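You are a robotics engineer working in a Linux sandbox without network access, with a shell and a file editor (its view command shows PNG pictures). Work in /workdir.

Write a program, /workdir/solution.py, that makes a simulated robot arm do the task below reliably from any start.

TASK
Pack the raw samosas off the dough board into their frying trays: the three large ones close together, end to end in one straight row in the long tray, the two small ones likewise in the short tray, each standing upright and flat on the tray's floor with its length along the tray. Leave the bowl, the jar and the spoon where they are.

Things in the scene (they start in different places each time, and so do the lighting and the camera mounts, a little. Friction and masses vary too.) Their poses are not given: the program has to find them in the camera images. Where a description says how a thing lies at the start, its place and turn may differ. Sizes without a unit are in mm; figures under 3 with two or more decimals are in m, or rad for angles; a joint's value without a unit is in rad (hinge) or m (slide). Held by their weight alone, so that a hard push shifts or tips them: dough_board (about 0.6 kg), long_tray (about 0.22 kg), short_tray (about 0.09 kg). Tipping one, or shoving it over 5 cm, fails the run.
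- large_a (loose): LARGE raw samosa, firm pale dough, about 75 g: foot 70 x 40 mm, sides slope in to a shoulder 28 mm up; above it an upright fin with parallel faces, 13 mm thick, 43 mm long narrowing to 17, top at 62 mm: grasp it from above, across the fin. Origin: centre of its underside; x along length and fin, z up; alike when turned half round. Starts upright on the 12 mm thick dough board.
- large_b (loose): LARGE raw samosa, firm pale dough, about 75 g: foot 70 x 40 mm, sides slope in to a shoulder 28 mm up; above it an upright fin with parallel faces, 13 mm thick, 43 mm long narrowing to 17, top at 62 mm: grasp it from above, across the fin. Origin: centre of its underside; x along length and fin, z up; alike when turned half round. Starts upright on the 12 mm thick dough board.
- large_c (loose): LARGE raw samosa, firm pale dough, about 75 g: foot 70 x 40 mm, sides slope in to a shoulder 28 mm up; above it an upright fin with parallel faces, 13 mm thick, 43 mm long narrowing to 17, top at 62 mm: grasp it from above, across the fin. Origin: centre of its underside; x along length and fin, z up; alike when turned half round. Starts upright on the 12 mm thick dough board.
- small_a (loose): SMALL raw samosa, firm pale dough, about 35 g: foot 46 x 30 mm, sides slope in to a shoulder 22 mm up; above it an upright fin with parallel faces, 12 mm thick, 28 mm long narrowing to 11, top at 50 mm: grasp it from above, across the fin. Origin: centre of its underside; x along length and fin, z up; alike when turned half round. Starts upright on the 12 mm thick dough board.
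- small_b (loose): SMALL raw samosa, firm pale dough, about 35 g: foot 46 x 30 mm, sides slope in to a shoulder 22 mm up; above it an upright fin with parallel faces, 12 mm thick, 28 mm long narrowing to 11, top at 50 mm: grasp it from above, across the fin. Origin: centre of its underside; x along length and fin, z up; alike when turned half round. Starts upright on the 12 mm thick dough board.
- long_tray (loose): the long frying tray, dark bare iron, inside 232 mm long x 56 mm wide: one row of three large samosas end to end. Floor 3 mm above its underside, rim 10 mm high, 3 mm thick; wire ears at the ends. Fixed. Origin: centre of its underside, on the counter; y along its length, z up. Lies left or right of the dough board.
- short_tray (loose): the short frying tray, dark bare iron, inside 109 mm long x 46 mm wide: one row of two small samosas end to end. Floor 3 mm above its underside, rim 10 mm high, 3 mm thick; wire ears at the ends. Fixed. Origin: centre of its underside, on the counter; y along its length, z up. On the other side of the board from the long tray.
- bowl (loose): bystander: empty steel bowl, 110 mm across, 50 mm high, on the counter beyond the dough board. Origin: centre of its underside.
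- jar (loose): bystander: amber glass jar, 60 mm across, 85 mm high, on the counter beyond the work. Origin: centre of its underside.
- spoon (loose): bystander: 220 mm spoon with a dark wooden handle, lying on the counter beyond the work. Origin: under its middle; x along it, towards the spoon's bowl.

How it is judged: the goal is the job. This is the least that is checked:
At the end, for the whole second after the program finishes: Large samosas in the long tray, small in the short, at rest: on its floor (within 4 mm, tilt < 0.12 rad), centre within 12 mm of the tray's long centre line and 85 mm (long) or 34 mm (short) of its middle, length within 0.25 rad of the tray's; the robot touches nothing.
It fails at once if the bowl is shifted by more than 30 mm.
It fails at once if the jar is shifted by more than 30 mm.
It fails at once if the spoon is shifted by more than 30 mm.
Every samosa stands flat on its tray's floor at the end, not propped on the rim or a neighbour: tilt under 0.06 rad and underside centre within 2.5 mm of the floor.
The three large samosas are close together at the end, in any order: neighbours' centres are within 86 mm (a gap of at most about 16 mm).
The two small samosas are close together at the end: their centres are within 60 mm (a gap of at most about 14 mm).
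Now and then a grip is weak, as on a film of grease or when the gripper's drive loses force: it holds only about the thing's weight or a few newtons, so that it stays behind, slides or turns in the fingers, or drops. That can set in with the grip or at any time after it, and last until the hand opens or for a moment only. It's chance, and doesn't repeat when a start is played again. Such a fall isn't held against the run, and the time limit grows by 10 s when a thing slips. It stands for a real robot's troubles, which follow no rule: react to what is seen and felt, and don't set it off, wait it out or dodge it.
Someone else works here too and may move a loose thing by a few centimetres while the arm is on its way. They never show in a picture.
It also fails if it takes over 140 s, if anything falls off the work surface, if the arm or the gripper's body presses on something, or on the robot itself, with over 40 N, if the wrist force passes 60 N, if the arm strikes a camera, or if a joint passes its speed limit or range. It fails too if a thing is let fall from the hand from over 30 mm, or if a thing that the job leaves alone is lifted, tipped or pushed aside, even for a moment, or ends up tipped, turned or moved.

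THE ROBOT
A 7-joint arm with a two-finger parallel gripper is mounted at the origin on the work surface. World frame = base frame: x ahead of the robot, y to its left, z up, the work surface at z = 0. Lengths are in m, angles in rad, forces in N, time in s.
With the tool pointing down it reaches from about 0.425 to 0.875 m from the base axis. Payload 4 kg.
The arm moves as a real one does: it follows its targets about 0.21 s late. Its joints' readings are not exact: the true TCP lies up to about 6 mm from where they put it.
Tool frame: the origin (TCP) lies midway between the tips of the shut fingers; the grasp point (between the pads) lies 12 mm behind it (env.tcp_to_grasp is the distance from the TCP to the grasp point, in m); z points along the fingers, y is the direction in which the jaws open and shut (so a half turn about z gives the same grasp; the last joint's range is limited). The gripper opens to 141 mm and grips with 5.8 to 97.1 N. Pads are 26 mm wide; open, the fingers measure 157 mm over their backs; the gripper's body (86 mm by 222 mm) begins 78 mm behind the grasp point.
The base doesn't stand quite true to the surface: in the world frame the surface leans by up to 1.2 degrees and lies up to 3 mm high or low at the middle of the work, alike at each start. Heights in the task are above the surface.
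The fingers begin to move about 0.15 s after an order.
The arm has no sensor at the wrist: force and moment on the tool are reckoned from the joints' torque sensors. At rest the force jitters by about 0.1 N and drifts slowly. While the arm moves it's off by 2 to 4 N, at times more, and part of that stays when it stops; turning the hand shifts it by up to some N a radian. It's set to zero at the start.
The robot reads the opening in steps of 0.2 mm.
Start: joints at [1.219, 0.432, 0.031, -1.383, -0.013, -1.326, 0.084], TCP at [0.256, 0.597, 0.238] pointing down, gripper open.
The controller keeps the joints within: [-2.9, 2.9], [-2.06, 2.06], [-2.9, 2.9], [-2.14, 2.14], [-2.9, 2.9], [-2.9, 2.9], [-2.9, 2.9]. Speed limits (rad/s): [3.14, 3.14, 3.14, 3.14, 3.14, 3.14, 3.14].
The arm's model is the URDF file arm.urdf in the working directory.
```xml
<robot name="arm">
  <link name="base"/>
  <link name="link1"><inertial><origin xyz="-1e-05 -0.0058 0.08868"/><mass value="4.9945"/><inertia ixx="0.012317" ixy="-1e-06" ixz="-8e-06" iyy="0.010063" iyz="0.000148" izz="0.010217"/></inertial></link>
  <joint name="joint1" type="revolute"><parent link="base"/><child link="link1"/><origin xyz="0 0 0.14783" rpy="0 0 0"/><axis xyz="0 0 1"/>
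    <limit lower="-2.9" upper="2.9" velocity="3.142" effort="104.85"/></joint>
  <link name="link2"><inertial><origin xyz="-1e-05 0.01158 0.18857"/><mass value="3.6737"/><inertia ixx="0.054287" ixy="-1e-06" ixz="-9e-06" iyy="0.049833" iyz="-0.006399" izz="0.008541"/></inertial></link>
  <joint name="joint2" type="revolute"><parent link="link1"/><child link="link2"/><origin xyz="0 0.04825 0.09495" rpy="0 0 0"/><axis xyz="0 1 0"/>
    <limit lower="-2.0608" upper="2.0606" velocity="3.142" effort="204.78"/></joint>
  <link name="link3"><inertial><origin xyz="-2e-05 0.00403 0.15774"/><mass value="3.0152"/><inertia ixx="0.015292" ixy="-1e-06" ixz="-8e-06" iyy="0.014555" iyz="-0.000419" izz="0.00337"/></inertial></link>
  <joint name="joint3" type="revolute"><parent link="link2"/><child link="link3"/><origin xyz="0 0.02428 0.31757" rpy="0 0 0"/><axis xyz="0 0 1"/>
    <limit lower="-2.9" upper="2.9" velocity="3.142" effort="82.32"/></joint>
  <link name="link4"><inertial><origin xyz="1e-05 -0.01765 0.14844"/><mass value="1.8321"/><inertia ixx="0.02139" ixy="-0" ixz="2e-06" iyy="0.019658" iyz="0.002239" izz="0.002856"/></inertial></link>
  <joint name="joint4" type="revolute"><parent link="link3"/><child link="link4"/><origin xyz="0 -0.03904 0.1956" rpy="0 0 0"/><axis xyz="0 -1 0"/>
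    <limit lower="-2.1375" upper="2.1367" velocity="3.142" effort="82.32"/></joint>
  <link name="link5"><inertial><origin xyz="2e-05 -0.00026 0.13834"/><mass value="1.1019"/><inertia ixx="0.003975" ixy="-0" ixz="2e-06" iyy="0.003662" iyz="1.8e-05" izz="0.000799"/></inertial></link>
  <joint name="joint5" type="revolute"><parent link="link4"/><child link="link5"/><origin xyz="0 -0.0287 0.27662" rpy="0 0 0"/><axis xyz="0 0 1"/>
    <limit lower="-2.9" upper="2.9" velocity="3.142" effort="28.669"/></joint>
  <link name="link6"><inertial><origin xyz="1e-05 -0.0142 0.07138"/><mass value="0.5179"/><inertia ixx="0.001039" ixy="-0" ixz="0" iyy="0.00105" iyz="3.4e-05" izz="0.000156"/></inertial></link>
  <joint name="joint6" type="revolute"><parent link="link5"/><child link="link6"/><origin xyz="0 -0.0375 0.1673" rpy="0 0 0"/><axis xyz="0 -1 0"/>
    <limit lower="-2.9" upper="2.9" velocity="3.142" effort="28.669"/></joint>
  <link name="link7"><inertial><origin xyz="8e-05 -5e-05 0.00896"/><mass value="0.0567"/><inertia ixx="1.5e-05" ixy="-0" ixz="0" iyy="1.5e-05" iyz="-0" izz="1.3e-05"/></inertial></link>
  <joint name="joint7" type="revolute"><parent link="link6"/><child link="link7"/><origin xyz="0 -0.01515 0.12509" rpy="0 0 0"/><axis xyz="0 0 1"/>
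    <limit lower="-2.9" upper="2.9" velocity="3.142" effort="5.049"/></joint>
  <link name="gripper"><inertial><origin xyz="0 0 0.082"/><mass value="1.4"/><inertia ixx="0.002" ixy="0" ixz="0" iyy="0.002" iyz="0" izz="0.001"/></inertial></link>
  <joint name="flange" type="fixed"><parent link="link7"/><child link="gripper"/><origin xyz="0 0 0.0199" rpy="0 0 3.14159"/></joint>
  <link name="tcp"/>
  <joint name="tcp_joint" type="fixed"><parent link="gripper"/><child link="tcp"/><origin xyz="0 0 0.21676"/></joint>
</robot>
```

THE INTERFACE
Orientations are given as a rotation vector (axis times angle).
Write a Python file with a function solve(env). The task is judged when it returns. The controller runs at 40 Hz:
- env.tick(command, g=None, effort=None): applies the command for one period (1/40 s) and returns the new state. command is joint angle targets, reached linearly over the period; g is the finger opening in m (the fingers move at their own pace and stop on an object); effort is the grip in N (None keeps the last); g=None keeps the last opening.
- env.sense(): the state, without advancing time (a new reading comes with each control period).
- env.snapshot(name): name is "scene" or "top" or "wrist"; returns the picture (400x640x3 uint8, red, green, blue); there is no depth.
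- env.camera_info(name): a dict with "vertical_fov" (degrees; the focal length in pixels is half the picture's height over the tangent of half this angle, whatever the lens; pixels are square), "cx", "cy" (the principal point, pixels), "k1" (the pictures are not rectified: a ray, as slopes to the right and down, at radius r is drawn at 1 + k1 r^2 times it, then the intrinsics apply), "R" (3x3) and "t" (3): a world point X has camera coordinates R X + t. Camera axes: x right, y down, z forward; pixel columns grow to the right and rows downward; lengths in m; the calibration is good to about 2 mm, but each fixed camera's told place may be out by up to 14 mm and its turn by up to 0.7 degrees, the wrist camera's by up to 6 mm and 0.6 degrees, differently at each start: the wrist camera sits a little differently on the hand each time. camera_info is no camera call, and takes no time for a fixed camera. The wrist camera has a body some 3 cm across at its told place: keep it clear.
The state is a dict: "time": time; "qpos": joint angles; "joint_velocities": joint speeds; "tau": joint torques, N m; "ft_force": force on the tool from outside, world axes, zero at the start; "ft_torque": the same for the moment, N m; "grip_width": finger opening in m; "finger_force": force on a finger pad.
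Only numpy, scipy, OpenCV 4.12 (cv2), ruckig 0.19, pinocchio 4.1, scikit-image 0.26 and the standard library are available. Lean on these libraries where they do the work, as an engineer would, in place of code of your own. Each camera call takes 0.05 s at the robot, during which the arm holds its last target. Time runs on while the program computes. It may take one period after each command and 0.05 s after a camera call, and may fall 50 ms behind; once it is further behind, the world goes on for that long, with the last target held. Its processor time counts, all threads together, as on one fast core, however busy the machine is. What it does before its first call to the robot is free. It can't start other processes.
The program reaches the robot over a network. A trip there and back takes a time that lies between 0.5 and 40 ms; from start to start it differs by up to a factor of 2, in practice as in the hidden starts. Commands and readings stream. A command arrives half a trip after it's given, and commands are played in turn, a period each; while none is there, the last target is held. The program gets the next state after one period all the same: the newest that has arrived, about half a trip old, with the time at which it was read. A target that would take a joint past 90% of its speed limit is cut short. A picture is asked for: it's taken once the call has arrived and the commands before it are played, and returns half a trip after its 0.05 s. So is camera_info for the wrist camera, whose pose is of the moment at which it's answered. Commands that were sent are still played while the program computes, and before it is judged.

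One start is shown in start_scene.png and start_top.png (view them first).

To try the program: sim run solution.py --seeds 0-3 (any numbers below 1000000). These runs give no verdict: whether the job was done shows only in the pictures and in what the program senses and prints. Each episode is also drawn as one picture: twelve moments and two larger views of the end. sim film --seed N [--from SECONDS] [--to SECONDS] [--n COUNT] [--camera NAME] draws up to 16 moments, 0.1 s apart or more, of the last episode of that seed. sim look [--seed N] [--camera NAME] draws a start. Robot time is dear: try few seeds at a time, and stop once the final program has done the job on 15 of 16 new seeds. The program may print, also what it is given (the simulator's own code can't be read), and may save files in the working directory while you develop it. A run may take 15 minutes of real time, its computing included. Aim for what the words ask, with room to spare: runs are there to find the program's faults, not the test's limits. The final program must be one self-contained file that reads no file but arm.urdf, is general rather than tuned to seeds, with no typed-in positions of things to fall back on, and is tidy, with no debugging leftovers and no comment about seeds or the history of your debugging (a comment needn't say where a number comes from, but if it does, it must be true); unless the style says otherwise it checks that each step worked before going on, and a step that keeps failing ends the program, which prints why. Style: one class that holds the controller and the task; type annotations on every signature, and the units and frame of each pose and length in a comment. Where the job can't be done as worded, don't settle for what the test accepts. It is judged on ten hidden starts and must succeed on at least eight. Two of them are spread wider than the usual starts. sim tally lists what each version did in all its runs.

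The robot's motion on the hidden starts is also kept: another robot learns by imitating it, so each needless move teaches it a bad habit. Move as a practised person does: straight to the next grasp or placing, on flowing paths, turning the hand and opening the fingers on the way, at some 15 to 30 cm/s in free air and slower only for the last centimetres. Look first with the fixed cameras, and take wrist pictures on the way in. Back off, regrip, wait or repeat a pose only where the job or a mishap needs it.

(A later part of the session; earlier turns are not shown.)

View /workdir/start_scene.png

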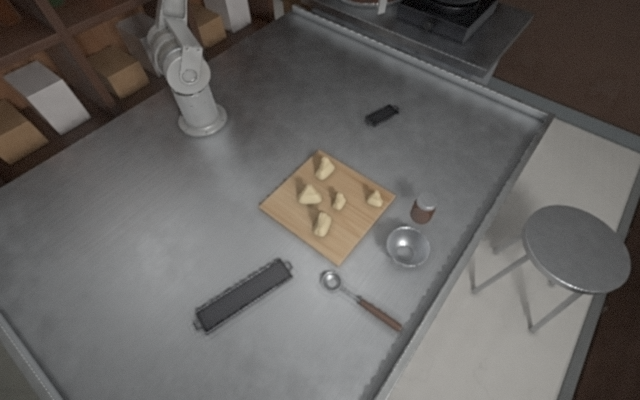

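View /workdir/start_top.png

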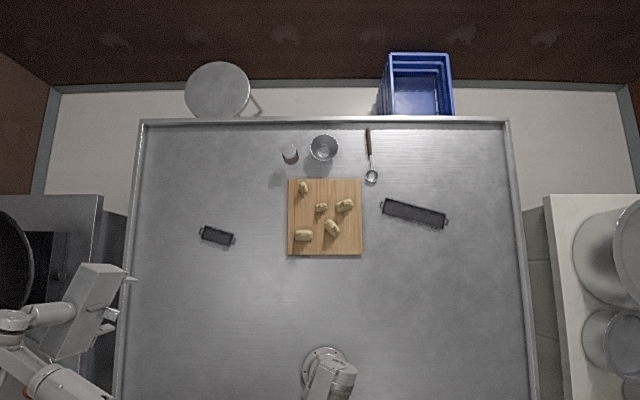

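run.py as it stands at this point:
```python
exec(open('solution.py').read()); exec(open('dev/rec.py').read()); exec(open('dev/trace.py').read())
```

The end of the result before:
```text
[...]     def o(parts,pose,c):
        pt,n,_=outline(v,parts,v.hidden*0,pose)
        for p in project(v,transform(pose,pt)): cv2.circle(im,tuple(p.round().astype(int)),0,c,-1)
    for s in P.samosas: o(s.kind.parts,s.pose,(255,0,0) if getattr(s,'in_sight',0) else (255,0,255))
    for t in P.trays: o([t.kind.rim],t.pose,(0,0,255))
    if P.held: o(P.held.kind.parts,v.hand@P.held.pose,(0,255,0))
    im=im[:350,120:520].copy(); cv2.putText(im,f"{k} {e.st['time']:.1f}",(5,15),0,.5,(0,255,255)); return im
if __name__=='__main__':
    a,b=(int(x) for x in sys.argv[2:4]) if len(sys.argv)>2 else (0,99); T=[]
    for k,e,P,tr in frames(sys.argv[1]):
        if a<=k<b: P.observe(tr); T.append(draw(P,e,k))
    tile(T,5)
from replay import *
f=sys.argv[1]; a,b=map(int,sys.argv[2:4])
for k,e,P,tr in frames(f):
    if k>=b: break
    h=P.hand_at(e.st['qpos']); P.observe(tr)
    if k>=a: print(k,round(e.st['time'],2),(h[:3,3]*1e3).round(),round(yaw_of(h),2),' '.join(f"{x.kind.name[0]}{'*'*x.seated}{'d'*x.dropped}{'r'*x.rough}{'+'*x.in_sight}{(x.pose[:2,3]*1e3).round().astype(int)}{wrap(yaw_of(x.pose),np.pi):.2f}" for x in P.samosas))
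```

```bash
cd /workdir && rm dev/d_*.pkl; touch dev/VERB; sim run run.py --seeds 100,101,103 > dev/o.txt; cut -c1-230 dev/o.txt; cat dev/lib.py
```

```text
seed 100: ran (58.13 s, 0.05 s of it while the program computed)
  peaks (forces smoothed over 0.04 s; joint_speed as a share of its limit): {'wrist_N': 17.94, 'joint_speed': 0.31}
  printed:
     2.20+0.33 cpu0.087 z136 eta0.41 -   l[459.8  42.8] l[528.3  -8.2] s[603.4  13.2] 5
     3.03+0.14 cpu0.032 z108 eta0.06 -   l[526.4  -2.8] l[575.1  98.9] s[452.8 -79.9] s[601.4  18. ] 5
     3.60+0.13 cpu0.032 z75 eta0.00 -   l[525.3  -4. ] l[573.8  98. ] s[451.1 -81.7] s[601.   17.7] 5
     6.08+0.17 cpu0.035 z132 eta0.58 T (True, array([604.6, 380.7,  -0.9]), 1.54) ('H', array([  0.7,  -0.2, -33.8]), array([-0.  , -0.01, -0.  ]))  4
     6.65+0.16 cpu0.030 z102 eta0.04 T (True, array([608.3, 378.2,  -1.3]), 1.523) ('H', array([  0.8,  -0.1, -33. ]), array([ 0., -0., -0.]))  4
     7.21+0.17 cpu0.029 z67 eta0.00 T (True, array([609. , 375.6,  -1.6]), 1.522) ('H', array([  0.9,  -0.1, -32.4]), array([ 0., -0., -0.]))  4
      touch t8.3 push 2.8 foot-floor 2.6 held [  0.9  -0.1 -32.4] plane [-0.0026  0.      0.0026] ff 20
     8.85+0.17 cpu0.031 z101 eta0.00 T (True, array([608.7, 374.5,  -1.5]), 1.521)  l[612.7 449.5] 5
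     11.07+0.19 cpu0.035 z103 eta0.00 -   l[458.   42.9] s[601.4  14.7] 5
     11.63+0.14 cpu0.022 z76 eta0.00 -   l[458.8  46.8] s[602.6  17.5] 5
     14.12+0.17 cpu0.031 z133 eta0.58 T (True, array([608.2, 376.2,  -0.6]), 1.514) ('H', array([  0.8,  -0. , -32.7]), array([-0.  , -0.01,  0.  ]))  4
     14.69+0.17 cpu0.036 z103 eta0.03 T (True, array([608.4, 377.2,  -0.8]), 1.512) ('H', array([  1. ,  -0. , -32.1]), array([ 0.  , -0.01,  0.  ])) l*[613.9 454.3] 4
     15.11+0.16 cpu0.032 z60 eta0.00 T (True, array([608.1, 376.5,  -0.7]), 1.52) ('H', array([  1.2,   0.1, -31.6]), array([ 0.  , -0.01, -0.  ])) l*[612.5 451.8] 4
      touch t16.1 push 2.3 foot-floor 2.2 held [  1.2   0.1 -31.6] plane [-0.0024 -0.0036  0.0048] ff 20
     16.72+0.17 cpu0.034 z101 eta0.00 T (True, array([607.5, 375.5,  -0.7]), 1.516)  l*[612.2 451.5] l[608.1 374.9] 5
     18.76+0.18 cpu0.036 z104 eta0.02 -   s[601.1  14.6] 5
     19.02+0.19 cpu0.036 z88 eta0.00 -   l[525.7  -3.3] s[600.5  18.3] 5
     19.26+0.28 cpu0.061 z69 eta0.00 -   s[601.1  17.2] 5
     20.17+0.29 cpu0.059 z89 eta0.00 -   l[526.1  -4.1] s[602.1  17.7] 5
     20.56+0.28 cpu0.067 z70 eta0.00 -   s[601.2  17.7] 5
     21.47+0.14 cpu0.020 z89 eta0.00 -   l[526.1  -4.3] s[601.8  17.5] 5
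     21.71+0.14 cpu0.019 z85 eta0.04 -   l[525.8  -3.4] s[601.1  17.5] 5
     24.12+0.24 cpu0.042 z133 eta0.52 T (True, array([605.4, 375.3,  -0. ]), 1.516) ('H', array([ -0.8,   0.1, -36.1]), array([0.  , 0.01, 0.  ]))  4
     24.69+0.17 cpu0.038 z103 eta0.05 T (True, array([606.2, 374.2,  -0.2]), 1.52) ('H', array([ -0.2,   0. , -34.5]), array([ 0., -0., -0.])) l[607.2 379.7] 4
     26.41+0.39 cpu0.083 z89 eta0.00 T (False, array([606.2, 374.2,  -0.2]), 1.52) ('H', array([ -1.4,   0.2, -36.6]), array([ 0.  ,  0.02, -0.  ]))  4
     27.05+0.24 cpu0.054 z76 eta0.00 T (False, array([606.2, 374.2,  -0.2]), 1.52) ('H', array([ -1.8,  -0. , -37.5]), array([-0.  ,  0.03, -0.  ])) s[601.1  18. ] 4
      touch t28.3 push 3.7 foot-floor 6.7 held [ -1.8  -0.  -37.5] plane [-0.0022  0.0005  0.0051] ff 20
     28.84+0.31 cpu0.086 z125 eta0.00 T (False, array([606.2, 374.2,  -0.2]), 1.52)  s[601.4  17.5] 5
    29.1 s: the samosa does not stand in its place in the tray
     29.40+0.34 cpu0.086 z95 eta0.00 -   s[601.  17.] l[526.2  -3.6] 5
     29.89+0.28 cpu0.071 z76 eta0.00 -   s[600.6  18. ] l[526.3  -3. ] 5
    31.3 s: the grip is weak
     33.40+0.17 cpu0.035 z115 eta0.00 T (False, array([606.2, 374.2,  -0.2]), 1.52) ('H', array([  0.3,   0. , -35.4]), array([0.  , 0.03, 0.  ])) s[601.5  17.5] 4
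     33.84+0.23 cpu0.044 z85 eta0.00 T (False, array([606.2, 374.2,  -0.2]), 1.52) ('H', array([  0.2,   0.1, -35.3]), array([0.  , 0.03, 0.01])) s[600.8  18. ] 4
      touch t35.1 push 2.8 foot-floor 8.4 held [  0.2   0.1 -35.3] plane [-0.002   0.0025  0.0044] ff 20
     35.67+0.32 cpu0.087 z124 eta0.00 T (False, array([606.2, 374.2,  -0.2]), 1.52)  s[601.4  17.5] 5
    36.0 s: the samosa does not stand in its place in the tray
     36.24+0.33 cpu0.082 z95 eta0.00 -   s[600.8  17.3] l[530.6  -2.8] 5
     36.73+0.29 cpu0.074 z76 eta0.00 -   s[600.2  18. ] l[529.9  -2.5] 5
     38.69+0.24 cpu0.044 z105 eta0.00 T (False, array([606.2, 374.2,  -0.2]), 1.52) ('H', array([  0.1,   0.3, -35.5]), array([-0., -0.,  0.])) s[600.9  17.6] 4
     39.18+0.24 cpu0.047 z79 eta0.00 T (False, array([606.2, 374.2,  -0.2]), 1.52) ('H', array([ -0.1,   0.2, -36. ]), array([-0.  ,  0.02,  0.  ])) s[600.3  18. ] 4
      touch t40.5 push 3.9 foot-floor 6.0 held [ -0.1   0.2 -36. ] plane [-0.0018  0.0052  0.0035] ff 20
     41.02+0.32 cpu0.077 z126 eta0.00 T (False, array([606.2, 374.2,  -0.2]), 1.52)  s[601.5  17.7] 5
    41.3 s: the samosa does not stand in its place in the tray
     41.52+0.34 cpu0.079 z103 eta0.00 -   s[600.8  17.3] l[530.6  -1.9] 5
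     42.01+0.14 cpu0.022 z73 eta0.00 -   s[600.1  18.1] l[530.3  -1.5] 5
     43.77+0.38 cpu0.086 z92 eta0.00 T (False, array([606.2, 374.2,  -0.2]), 1.52) ('H', array([ -0.8,   0.2, -35.2]), array([0.  , 0.02, 0.  ]))  4
     44.33+0.24 cpu0.045 z76 eta0.00 T (False, array([606.2, 374.2,  -0.2]), 1.52) ('H', array([ -0.8,   0. , -37.1]), array([0.  , 0.04, 0.  ])) s[601.   17.8] 4
      touch t45.5 push 2.4 foot-floor 9.5 held [ -0.8   0.  -37.1] plane [-0.0017  0.0068  0.0032] ff 20
     45.95+0.16 cpu0.030 z97 eta0.00 T (False, array([606.2, 374.2,  -0.2]), 1.52)  s[601.   18.1] l[530.4  -1.5] 5
    46.1 s: the samosa does not stand in its place in the tray
     46.41+0.29 cpu0.052 z107 eta0.00 -   s[601.2  17.1] l[531.1  -2. ] 5
     46.95+0.28 cpu0.058 z73 eta0.00 -   s[600.5  17.9] l[530.3  -1.5] 5
     48.88+0.39 cpu0.088 z90 eta0.00 T (False, array([606.2, 374.2,  -0.2]), 1.52) ('H', array([  0.6,   0.2, -36.4]), array([-0.  , -0.01,  0.  ]))  4
     49.55+0.16 cpu0.032 z82 eta0.01 T (False, array([606.2, 374.2,  -0.2]), 1.52) ('H', array([  0.4,   0.3, -36. ]), array([-0.,  0.,  0.])) s[601.2  17.8] 4
      touch t50.9 push 2.9 foot-floor 5.5 held [  0.4   0.3 -36. ] plane [-0.0018  0.0079  0.0031] ff 20
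     51.41+0.32 cpu0.072 z126 eta0.00 T (False, array([606.2, 374.2,  -0.2]), 1.52)  s[601.6  17.3] 5
    51.7 s: the samosa does not stand in its place in the tray
     51.88+0.34 cpu0.067 z106 eta0.00 -   s[601.2  17.2] l[530.7  -0.6] 5
     52.39+0.29 cpu0.059 z58 eta0.00 -   s[600.3  18.2] l[530.4  -0.1] 5
     54.33+0.24 cpu0.047 z107 eta0.00 T (False, array([606.2, 374.2,  -0.2]), 1.52) ('H', array([ -1.1,   0. , -35.4]), array([0.  , 0.02, 0.  ])) s[601.6  17.2] 4
     54.80+0.17 cpu0.034 z88 eta0.02 T (False, array([606.2, 374.2,  -0.2]), 1.52) ('H', array([ -1.4,  -0.1, -35.6]), array([0.  , 0.04, 0.01])) s[600.6  18. ] 4
      touch t56.1 push 3.5 foot-floor 8.3 held [ -1.4  -0.1 -35.6] plane [-0.0018  0.0092  0.003 ] ff 20
     56.62+0.17 cpu0.033 z100 eta0.00 T (False, array([606.2, 374.2,  -0.2]), 1.52)  s[601.4  17.5] l[530.8   0.5] 5
    56.8 s: the samosa does not stand in its place in the tray
       large [[76.1, -0.5, 0.005]]
       small []
       mount 3 [ 88.1   3.5 197. ]
    Stopped: the samosa does not stand in its place in the tray, after 6 tries
    log dev/r_8d90302a.pkl
seed 101: ran (56.26 s, 0.07 s of it while the program computed)
  peaks (forces smoothed over 0.04 s; joint_speed as a share of its limit): {'wrist_N': 17.15, 'joint_speed': 0.28}
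  printed:
     1.99+0.17 cpu0.041 z158 eta0.89 T (True, array([586.8, 288. ,  -0.7]), 1.767)   5
     2.86+0.24 cpu0.054 z101 eta0.00 -   l[448.2  63.2] l[591.8  57.6] s[510.8 -26. ] 5
     3.42+0.14 cpu0.027 z80 eta0.00 -   l[447.2  63.1] l[591.4  57.4] s[510.  -25.7] 5
     5.94+0.16 cpu0.034 z133 eta0.58 T (True, array([585.4, 284.5,  -1.2]), 1.765) ('H', array([  0.5,   0.1, -32.9]), array([ 0., -0., -0.])) l[448.8  57.5] 4
     6.67+0.17 cpu0.029 z103 eta0.05 T (True, array([587. , 287. ,  -1.3]), 1.765) ('H', array([  0.7,   0.1, -32.2]), array([ 0.  , -0.01, -0.  ]))  4
     7.07+0.16 cpu0.028 z62 eta0.00 T (True, array([587. , 287.4,  -1.4]), 1.762) ('H', array([  0.8,   0.1, -31.6]), array([ 0.  , -0.01, -0.  ]))  4
      touch t8.1 push 3.6 foot-floor 3.8 held [  0.8   0.1 -31.6] plane [-0.0018  0.0017  0.0013] ff 20
     8.65+0.17 cpu0.030 z102 eta0.00 T (True, array([568. , 289.2,  -1.4]), 1.574)  l[573.4 360.9] 5
    8.8 s: the samosa does not stand in its place in the tray
     9.09+0.14 cpu0.013 z129 eta0.00 -   l[573.3 360.9] 5
     9.68+0.14 cpu0.015 z67 eta0.00 -   l[573.2 361. ] 5
     11.15+0.17 cpu0.029 z111 eta0.43 T (False, array([568. , 289.2,  -1.4]), 1.574) ('H', array([  0.7,   0.2, -32.9]), array([ 0.  , -0.01, -0.  ]))  4
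     11.62+0.17 cpu0.031 z119 eta0.02 T (True, array([586.7, 287.8,  -0.3]), 1.763) ('H', array([  0.8,   0.1, -32.5]), array([ 0.  , -0.01, -0.  ]))  4
     12.23+0.17 cpu0.031 z80 eta0.04 T (True, array([586.4, 287.7,  -0.4]), 1.76) ('H', array([  0.8,   0.2, -32.2]), array([ 0., -0., -0.]))  4
     12.50+0.16 cpu0.029 z69 eta0.00 T (True, array([586.4, 287.6,  -0.5]), 1.759) ('H', array([  0.9,   0.2, -32. ]), array([ 0., -0., -0.]))  4
      touch t13.6 push 2.8 foot-floor 2.7 held [  0.9   0.2 -32. ] plane [-0.0021  0.0005  0.0057] ff 20
     14.13+0.17 cpu0.029 z102 eta0.00 T (True, array([569.5, 289. ,  -0.5]), 1.58)  l[573.1 361.5] 5
    14.3 s: the samosa does not stand in its place in the tray
     14.57+0.13 cpu0.014 z130 eta0.00 -   l[572.9 361.5] 5
     15.16+0.14 cpu0.012 z67 eta0.00 -   l[572.9 361.3] 5
     16.62+0.17 cpu0.028 z111 eta0.42 T (True, array([568.6, 289.2,  -0.1]), 1.581) ('H', array([  0.8,   0.2, -32.9]), array([ 0.  , -0.01, -0.  ]))  4
     17.09+0.17 cpu0.028 z119 eta0.03 T (True, array([586.3, 287.4,  -0.2]), 1.759) ('H', array([  0.9,   0.1, -32.6]), array([ 0.  , -0.01, -0.  ]))  4
     17.71+0.17 cpu0.030 z80 eta0.04 T (True, array([586.2, 287.6,  -0.2]), 1.757) ('H', array([  0.9,   0.2, -32.3]), array([ 0.  , -0.01, -0.  ]))  4
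     17.98+0.17 cpu0.029 z70 eta0.00 T (True, array([586.3, 287.8,  -0.3]), 1.758) ('H', array([  0.9,   0.2, -32.1]), array([ 0., -0., -0.]))  4
      touch t19.0 push 2.5 foot-floor 2.4 held [  0.9   0.2 -32.1] plane [-0.0024 -0.0005  0.0074] ff 20
     19.62+0.17 cpu0.031 z102 eta0.00 T (True, array([569.3, 289.1,  -0.2]), 1.572)  l[572.7 361.2] 5
    19.8 s: the samosa does not stand in its place in the tray
     20.06+0.13 cpu0.014 z130 eta0.00 -   l[572.6 361.5] 5
     20.64+0.14 cpu0.013 z67 eta0.00 -   l[572.7 361.2] 5
     22.11+0.16 cpu0.027 z111 eta0.42 T (False, array([569.3, 289.1,  -0.2]), 1.572) ('H', array([  0.8,   0.2, -33. ]), array([ 0.  , -0.01, -0.  ]))  4
     22.54+0.17 cpu0.030 z123 eta0.03 T (True, array([586.8, 287.5,  -0.1]), 1.763) ('H', array([  0.9,   0.2, -32.7]), array([ 0.  , -0.01, -0.  ]))  4
     23.16+0.17 cpu0.029 z81 eta0.03 T (True, array([586.4, 287.8,  -0.1]), 1.761) ('H', array([  1. ,   0.2, -32.4]), array([ 0., -0., -0.]))  4
     23.43+0.17 cpu0.027 z70 eta0.00 T (True, array([586.4, 287.9,  -0.2]), 1.759) ('H', array([  1. ,   0.2, -32.2]), array([ 0., -0., -0.]))  4
      touch t24.5 push 2.6 foot-floor 2.3 held [  1.    0.2 -32.2] plane [-0.0026 -0.0015  0.0086] ff 20
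     25.07+0.17 cpu0.029 z103 eta0.00 T (False, array([586.4, 287.9,  -0.2]), 1.759)  l[573.  361.2] 5
     26.86+0.14 cpu0.018 z111 eta0.06 -   l[448.7  63.6] l[586.9 -42.6] 5
     27.25+0.14 cpu0.022 z76 eta0.00 -   l[448.3  63.7] l[587.1 -41.3] s[511.8 -25.3] 5
     29.34+0.16 cpu0.031 z133 eta0.58 T (True, array([584.3, 284.5,  -0.1]), 1.758) ('H', array([  0.1,  -0. , -33.7]), array([ 0.  , -0.01, -0.  ]))  4
     29.88+0.17 cpu0.033 z103 eta0.04 T (True, array([585.8, 286.8,  -0.1]), 1.762) ('H', array([  0.4,  -0.1, -32.7]), array([ 0.  , -0.01, -0.  ])) l*[571.9 362.1] 4
     30.29+0.16 cpu0.034 z66 eta0.00 T (True, array([585.4, 287.7,  -0.1]), 1.76) ('H', array([  0.7,  -0. , -31.7]), array([ 0.  , -0.01, -0.  ])) l*[571.7 361.9] 4
      touch t31.4 push 2.8 foot-floor 1.1 held [  0.7  -0.  -31.7] plane [-0.0025 -0.0012  0.0084] ff 20
     32.05+0.17 cpu0.031 z100 eta0.00 T (True, array([585.7, 288.2,  -0.1]), 1.761)  l*[571.9 362.5] l[585.5 287.4] 5
     33.87+0.14 cpu0.018 z110 eta0.07 -   l[584.8 -40.7] s[ 605.3 -121.6] s[509.3 -24.1] 5
     34.23+0.14 cpu0.019 z72 eta0.00 -   l[584.6 -40.4] s[ 605.1 -121.3] s[509.3 -23.9] 5
     36.33+0.17 cpu0.031 z132 eta0.59 T (True, array([583.9, 286.4,  -0. ]), 1.762) ('H', array([ -0.1,   0.1, -34.7]), array([-0.  ,  0.01, -0.  ])) s[510.  -25.9] 4
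     36.99+0.22 cpu0.050 z97 eta0.00 T (True, array([585.1, 286.6,  -0.1]), 1.763) ('H', array([  0.5,   0.1, -33.3]), array([-0.  ,  0.01, -0.01])) l*[584.4 287.8] 4
     37.36+0.17 cpu0.038 z64 eta0.00 T (True, array([585.3, 286.7,  -0.1]), 1.765) ('H', array([  0.8,   0.1, -32.1]), array([-0.  ,  0.01, -0.01])) l*[571.2 362.8] l*[584.5 288.2] 4
      touch t38.3 push 3.4 foot-floor 5.5 held [  0.8   0.1 -32.1] plane [-0.0023 -0.0012  0.0078] ff 20
     38.90+0.31 cpu0.083 z125 eta0.00 T (True, array([585.2, 287.3,  -0.1]), 1.764)  l*[584.5 288.7] l[600.5 213.3] 5
     40.53+0.14 cpu0.016 z134 eta0.42 -   s[ 603.8 -121.7] 5
     40.92+0.13 cpu0.018 z110 eta0.07 -   s[ 603.  -117.5] s[506.3 -21.7] 5
     41.33+0.14 cpu0.016 z66 eta0.00 -   s[ 603.  -118.1] 5
     43.83+0.17 cpu0.023 z131 eta0.60 T (True, array([ 415.9, -417.7,   -4.2]), -1.364) ('H', array([ -0. ,  -0. , -27.8]), array([ 0., -0.,  0.]))  4
     44.42+0.17 cpu0.025 z101 eta0.03 T (True, array([ 416.2, -415.6,   -4.2]), -1.36) ('H', array([  0.2,  -0.1, -27.3]), array([ 0., -0.,  0.]))  4
     44.86+0.17 cpu0.029 z55 eta0.00 T (True, array([ 416.3, -415.7,   -4.3]), -1.362) ('H', array([  0.4,  -0. , -26.6]), array([ 0., -0.,  0.]))  4
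      touch t45.9 push 5.0 foot-floor 2.5 held [  0.4  -0.  -26.6] plane [-0.002  -0.0041  0.0068] ff 20
     46.55+0.17 cpu0.026 z97 eta0.00 T (True, array([ 416.1, -415.6,   -4.3]), -1.356)  s[ 421.9 -441.3] 5
     48.74+0.14 cpu0.016 z106 eta0.07 -   s[509.6 -21.4] 5
     49.11+0.13 cpu0.017 z68 eta0.00 -   s[510.5 -21. ] 5
     51.69+0.17 cpu0.033 z133 eta0.59 T (True, array([ 415.6, -416.9,   -3.7]), -1.403) ('H', array([  0.5,  -0.2, -28.5]), array([ 0.  ,  0.01, -0.  ]))  4
     52.26+0.16 cpu0.032 z103 eta0.04 T (True, array([ 417.1, -413.7,   -3.8]), -1.368) ('H', array([  0.8,  -0.2, -27.4]), array([ 0., -0.,  0.])) s*[ 422.5 -440.9] 4
     52.72+0.17 cpu0.031 z54 eta0.00 T (True, array([ 416.8, -416.1,   -3.8]), -1.367) ('H', array([  1.2,  -0.2, -26.6]), array([ 0.  , -0.01,  0.  ])) s*[ 422.  -442.4] 4
      touch t53.7 push 3.3 foot-floor 2.4 held [  1.2  -0.2 -26.6] plane [-0.0017 -0.0048  0.0059] ff 20
     54.36+0.17 cpu0.029 z98 eta0.00 T (True, array([ 416.7, -414.8,   -3.5]), -1.367)  s*[ 422.4 -442.4] s[ 411.  -392.1] 5
       large [[77.4, -0.9, -0.011], [1.5, 0.4, -0.001], [-75.6, -0.7, 0.01]]
       small [[28.2, -0.1, 0.003], [-23.4, -1.0, -0.002]]
       mount 3 [ 86.8   4.1 196.4]
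    All five samosas are packed.
    log dev/r_d18e5880.pkl
seed 103: ran (60.57 s, 0.06 s of it while the program computed)
  peaks (forces smoothed over 0.04 s; joint_speed as a share of its limit): {'wrist_N': 22.45, 'joint_speed': 0.41}; upsets: ['long_tray was moved 18 mm at 7.3 s']
  printed:
     2.17+0.44 cpu0.103 z135 eta0.32 -   s[557.6  26.1] 5
     2.98+0.29 cpu0.069 z93 eta0.00 -   l[448.9  17.2] l[566.3 -60.5] s[555.   28.2] 5
     3.52+0.43 cpu0.110 z89 eta0.00 -   s[555.5  28.5] 5
     4.03+0.44 cpu0.102 z89 eta0.00 -   s[555.4  28.9] 5
     4.55+0.29 cpu0.064 z89 eta0.00 -   l[449.4  17.8] s[555.2  28.9] 5
     4.92+0.28 cpu0.061 z67 eta0.00 -   l[449.5  17.9] s[555.5  28.8] 5
     7.75+0.17 cpu0.036 z133 eta0.59 T (True, array([575.2, 332.4,  -1.4]), 1.511) ('H', array([  0.3,   0. , -32.9]), array([ 0.  , -0.01, -0.  ])) s[628.6  78.4] 4
     8.62+0.17 cpu0.030 z103 eta0.05 T (True, array([576.4, 332.5,  -1.4]), 1.512) ('H', array([  0.4,   0.1, -32.1]), array([ 0.  , -0.01, -0.  ]))  4
     9.01+0.17 cpu0.029 z62 eta0.00 T (True, array([576.5, 333. ,  -1.5]), 1.513) ('H', array([  0.5,   0.2, -31.5]), array([ 0.  , -0.01, -0.  ]))  4
      touch t10.0 push 3.2 foot-floor 3.8 held [  0.5   0.2 -31.5] plane [-0.0013  0.003  -0.0009] ff 20
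     10.62+0.17 cpu0.035 z101 eta0.00 T (True, array([576.7, 333.2,  -1.4]), 1.513)  l[581.3 407.9] 5
     12.99+0.44 cpu0.103 z83 eta0.00 -   l[648.9 -57.8] s[625.4  82.4] s[554.   27.1] 5
     13.51+0.44 cpu0.102 z82 eta0.00 -   l[649.3 -58. ] s[554.   27.5] 5
     14.03+0.44 cpu0.101 z82 eta0.00 -   l[649.3 -57.9] s[553.9  28.1] 5
     14.54+0.34 cpu0.082 z82 eta0.00 -   l[649.2 -57.9] s[554.2  28.1] 5
    14.9 s: the wrist camera could not make out the goal
     15.26+0.29 cpu0.062 z83 eta0.00 -   l[649.5 -57.6] s[554.1  28.4] 5
     15.62+0.34 cpu0.082 z82 eta0.00 -   l[648.8 -57.5] s[553.9  28.2] 5
     16.04+0.29 cpu0.065 z82 eta0.00 -   l[649.  -57.8] s[554.2  28. ] 5
     16.41+0.29 cpu0.069 z82 eta0.00 -   l[649.2 -58.2] s[554.   28.5] 5
    16.7 s: the wrist camera could not make out the goal
     17.07+0.28 cpu0.064 z83 eta0.00 -   l[649.5 -58.1] s[554.3  28.4] 5
     17.43+0.29 cpu0.069 z82 eta0.00 -   l[649.  -57.5] l[565.2 -59.4] s[553.8  27.8] 5
     17.82+0.59 cpu0.150 z51 eta0.00 -   l[649.3 -58.1] 5
     18.99+0.28 cpu0.065 z89 eta0.00 -   l[649.1 -57.7] s[554.2  28.4] 5
     19.35+0.44 cpu0.103 z89 eta0.00 -   l[649.4 -57.9] s[554.3  28.1] 5
    19.8 s: the wrist camera could not make out the goal
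     20.17+0.29 cpu0.066 z89 eta0.00 -   l[649.4 -58. ] l[565.4 -59.2] s[554.   27.8] 5
     20.63+0.29 cpu0.075 z67 eta0.00 -   l[649.1 -57.8] s[554.1  28. ] 5
     21.55+0.29 cpu0.069 z89 eta0.00 -   l[649.3 -57.8] s[554.1  28.2] 5
     21.92+0.44 cpu0.109 z89 eta0.00 -   l[649.2 -57.8] l[565.2 -59.2] s[553.9  27.9] 5
     22.43+0.44 cpu0.106 z55 eta0.00 -   l[649.5 -57.9] s[553.9  28.1] 5
     23.38+0.44 cpu0.106 z88 eta0.00 -   l[649.7 -58.1] 5
    23.8 s: the wrist camera could not make out the goal
     24.19+0.34 cpu0.078 z89 eta0.00 -   l[649.4 -58.2] s[554.   27.9] 5
     24.61+0.29 cpu0.066 z88 eta0.00 -   l[649. -58.] l[565.2 -59.6] s[553.9  28. ] 5
     24.98+0.44 cpu0.106 z55 eta0.00 -   l[649.3 -57.7] s[554.1  28.4] 5
     25.92+0.29 cpu0.075 z88 eta0.00 -   l[649.4 -58.3] s[554.3  28.1] 5
     26.28+0.44 cpu0.108 z88 eta0.00 -   l[649.3 -58.1] s[553.8  28.2] 5
    26.8 s: the wrist camera could not make out the goal
     27.10+0.28 cpu0.067 z89 eta0.00 -   l[649.2 -57.8] l[565.7 -59.8] s[554.   28.1] 5
     27.51+0.29 cpu0.062 z68 eta0.00 -   l[649.4 -58. ] l[565.  -59.6] s[554.   28.4] 5
     30.25+0.17 cpu0.033 z132 eta0.59 T (True, array([574.6, 332.2,  -0.3]), 1.513) ('H', array([  0.5,   0.3, -33.2]), array([-0.  , -0.01, -0.  ])) s[627.9  78.7] 4
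     30.82+0.16 cpu0.032 z102 eta0.04 T (True, array([575.3, 331.7,  -0.4]), 1.516) ('H', array([  0.9,   0.4, -32.5]), array([ 0.  , -0.01, -0.  ])) l*[579.7 407.4] 4
     31.20+0.17 cpu0.029 z61 eta0.00 T (True, array([575.9, 333.4,  -0.4]), 1.517) ('H', array([  1.1,   0.4, -32.2]), array([ 0.  , -0.02, -0.  ])) l*[580.2 408.7] 4
      touch t32.2 push 3.0 foot-floor 2.0 held [  1.1   0.4 -32.2] plane [-0.0021 -0.0021  0.006 ] ff 20
     32.84+0.17 cpu0.036 z101 eta0.00 T (True, array([576. , 334. ,  -0.3]), 1.515)  l*[580.5 409.5] l[576.4 332.8] 5
     34.93+0.43 cpu0.106 z88 eta0.00 -   s[624.3  84. ] 5
     35.44+0.14 cpu0.023 z88 eta0.00 -   l[647.8 -58.4] s[624.6  82.6] s[553.3  27.3] 5
     35.83+0.14 cpu0.025 z82 eta0.02 -   l[647.9 -58.2] s[624.7  82.2] s[553.3  27.7] 5
     38.27+0.24 cpu0.052 z132 eta0.52 T (True, array([573.4, 332.7,  -0. ]), 1.518) ('H', array([ -0.3,   0.1, -34.9]), array([-0.  , -0.01,  0.  ]))  4
     38.94+0.22 cpu0.056 z96 eta0.00 T (True, array([575. , 330.7,  -0.1]), 1.516) ('H', array([  0.5,   0.1, -33.9]), array([ 0.  , -0.02,  0.  ])) l*[575.5 333.1] 4
     39.38+0.22 cpu0.056 z65 eta0.00 T (True, array([575.1, 330.8,  -0.2]), 1.516) ('H', array([  0.7,   0.1, -33.2]), array([ 0.  , -0.02, -0.  ])) l*[575.7 333.6] 4
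      touch t40.6 push 3.9 foot-floor 1.6 held [  0.7   0.1 -33.2] plane [-0.0021 -0.003   0.0066] ff 20
     41.17+0.32 cpu0.076 z126 eta0.00 T (True, array([575.2, 332.9,  -0.2]), 1.515)  l*[575.8 334.2] l[571.5 257.3] 5
     42.77+0.14 cpu0.016 z110 eta0.07 -   s[626.8  81.4] s[555.7  26.3] 5
     43.16+0.14 cpu0.019 z68 eta0.00 -   s[627.1  82. ] s[555.6  26.9] 5
     46.67+0.17 cpu0.028 z133 eta0.59 T (True, array([ 365.4, -234.4,   -2.5]), -1.867) ('H', array([ -0.2,   0.3, -27.3]), array([-0.  , -0.01,  0.  ]))  4
     47.27+0.17 cpu0.028 z103 eta0.03 T (True, array([ 366.1, -233.8,   -2.5]), -1.858) ('H', array([  0.2,   0.2, -26.2]), array([-0.  , -0.02,  0.  ]))  4
     47.71+0.17 cpu0.027 z56 eta0.00 T (True, array([ 365.9, -233.9,   -2.6]), -1.857) ('H', array([  0.4,   0.2, -25.7]), array([-0.  , -0.02,  0.  ]))  4
      touch t48.7 push 4.7 foot-floor 3.8 held [  0.4   0.2 -25.7] plane [-0.0019 -0.0053  0.0064] ff 20
     49.33+0.17 cpu0.027 z99 eta0.00 T (True, array([ 366.3, -233.5,   -2.5]), -1.873)  s[ 359.5 -257.3] 5
     51.47+0.13 cpu0.016 z108 eta0.06 -    5
     51.67+0.14 cpu0.017 z87 eta0.00 -   s[627.3  82.5] 5
     52.02+0.14 cpu0.019 z77 eta0.01 -    5
     52.81+0.18 cpu0.033 z83 eta0.00 -   s[627.3  83. ] 5
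     53.22+0.14 cpu0.014 z77 eta0.01 -   s[627.3  82.8] 5
     55.83+0.17 cpu0.025 z133 eta0.58 T (True, array([ 371.9, -236.3,   -2.1]), -1.774) ('H', array([ -0.1,  -0.2, -28.9]), array([ 0., -0., -0.]))  4
     56.40+0.17 cpu0.033 z103 eta0.04 T (True, array([ 366.9, -234. ,   -2. ]), -1.867) ('H', array([  0.2,  -0. , -28.4]), array([-0., -0.,  0.])) s*[ 359.4 -259.5] 4
     57.02+0.17 cpu0.031 z64 eta0.00 T (True, array([ 366. , -234.8,   -1.9]), -1.867) ('H', array([  3. ,   0.1, -27.9]), array([-0.  , -0.02,  0.  ])) s*[ 359.2 -259.2] 4
      touch t58.1 push 6.5 foot-floor 3.3 held [  3.    0.1 -27.9] plane [-0.0017 -0.0086  0.0057] ff 20
     58.68+0.17 cpu0.029 z102 eta0.00 T (True, array([ 366.1, -234.5,   -1.6]), -1.866)  s*[ 359.3 -259. ] s[ 373.8 -209. ] 5
       large [[75.6, -0.3, 0.002], [1.3, -0.5, 0.012], [-75.7, -0.5, 0.001]]
       small [[25.5, 0.6, 0.015], [-26.6, -0.1, -0.003]]
       mount 3 [ 87.    6.7 198.4]
    All five samosas are packed.
    log dev/r_46762d1c.pkl
seed 100 drawn, picture: /workdir/pics/film_32_100.png
seed 101 drawn, picture: /workdir/pics/film_32_101.png
seed 103 drawn, picture: /workdir/pics/film_32_103.png
3 run
import sys; sys.path.insert(0,'.')
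from solution import *
import solution, pickle,glob,time
cv2.setNumThreads(1)
np.set_printoptions(suppress=True,linewidth=200)
class Fake:
    def __init__(s,f):
        s.ev=pickle.load(open(f,'rb')); s.st=s.ev[0][1]; s.shots=[]; s.fixed={}
        for i,e in enumerate(s.ev):
            if e[0]=='snap' and e[2]=='wrist': s.shots.append((s.ev[i-1][1],e[1],s.ev[i+1][1]))
            elif e[0]=='snap': s.fixed.setdefault(e[2],e[1])
    def load(s,k): s.st,s.im,s.after=s.shots[k]
    def sense(s): return s.st
    def tick(s,*a): return s.st
    def camera_info(s,n): return [e[1] for e in s.ev if e[0]=='info' and e[2]==n][0]
    def snapshot(s,n):
        if n!='wrist': return s.fixed[n]
        s.st=s.after; return s.im
def tile(ims,n,f='dev/m.png'):
    ims=list(ims)
    while len(ims)%n: ims.append(ims[0]*0)
    cv2.imwrite(f,np.vstack([np.hstack(ims[i:i+n]) for i in range(0,len(ims),n)]))
```

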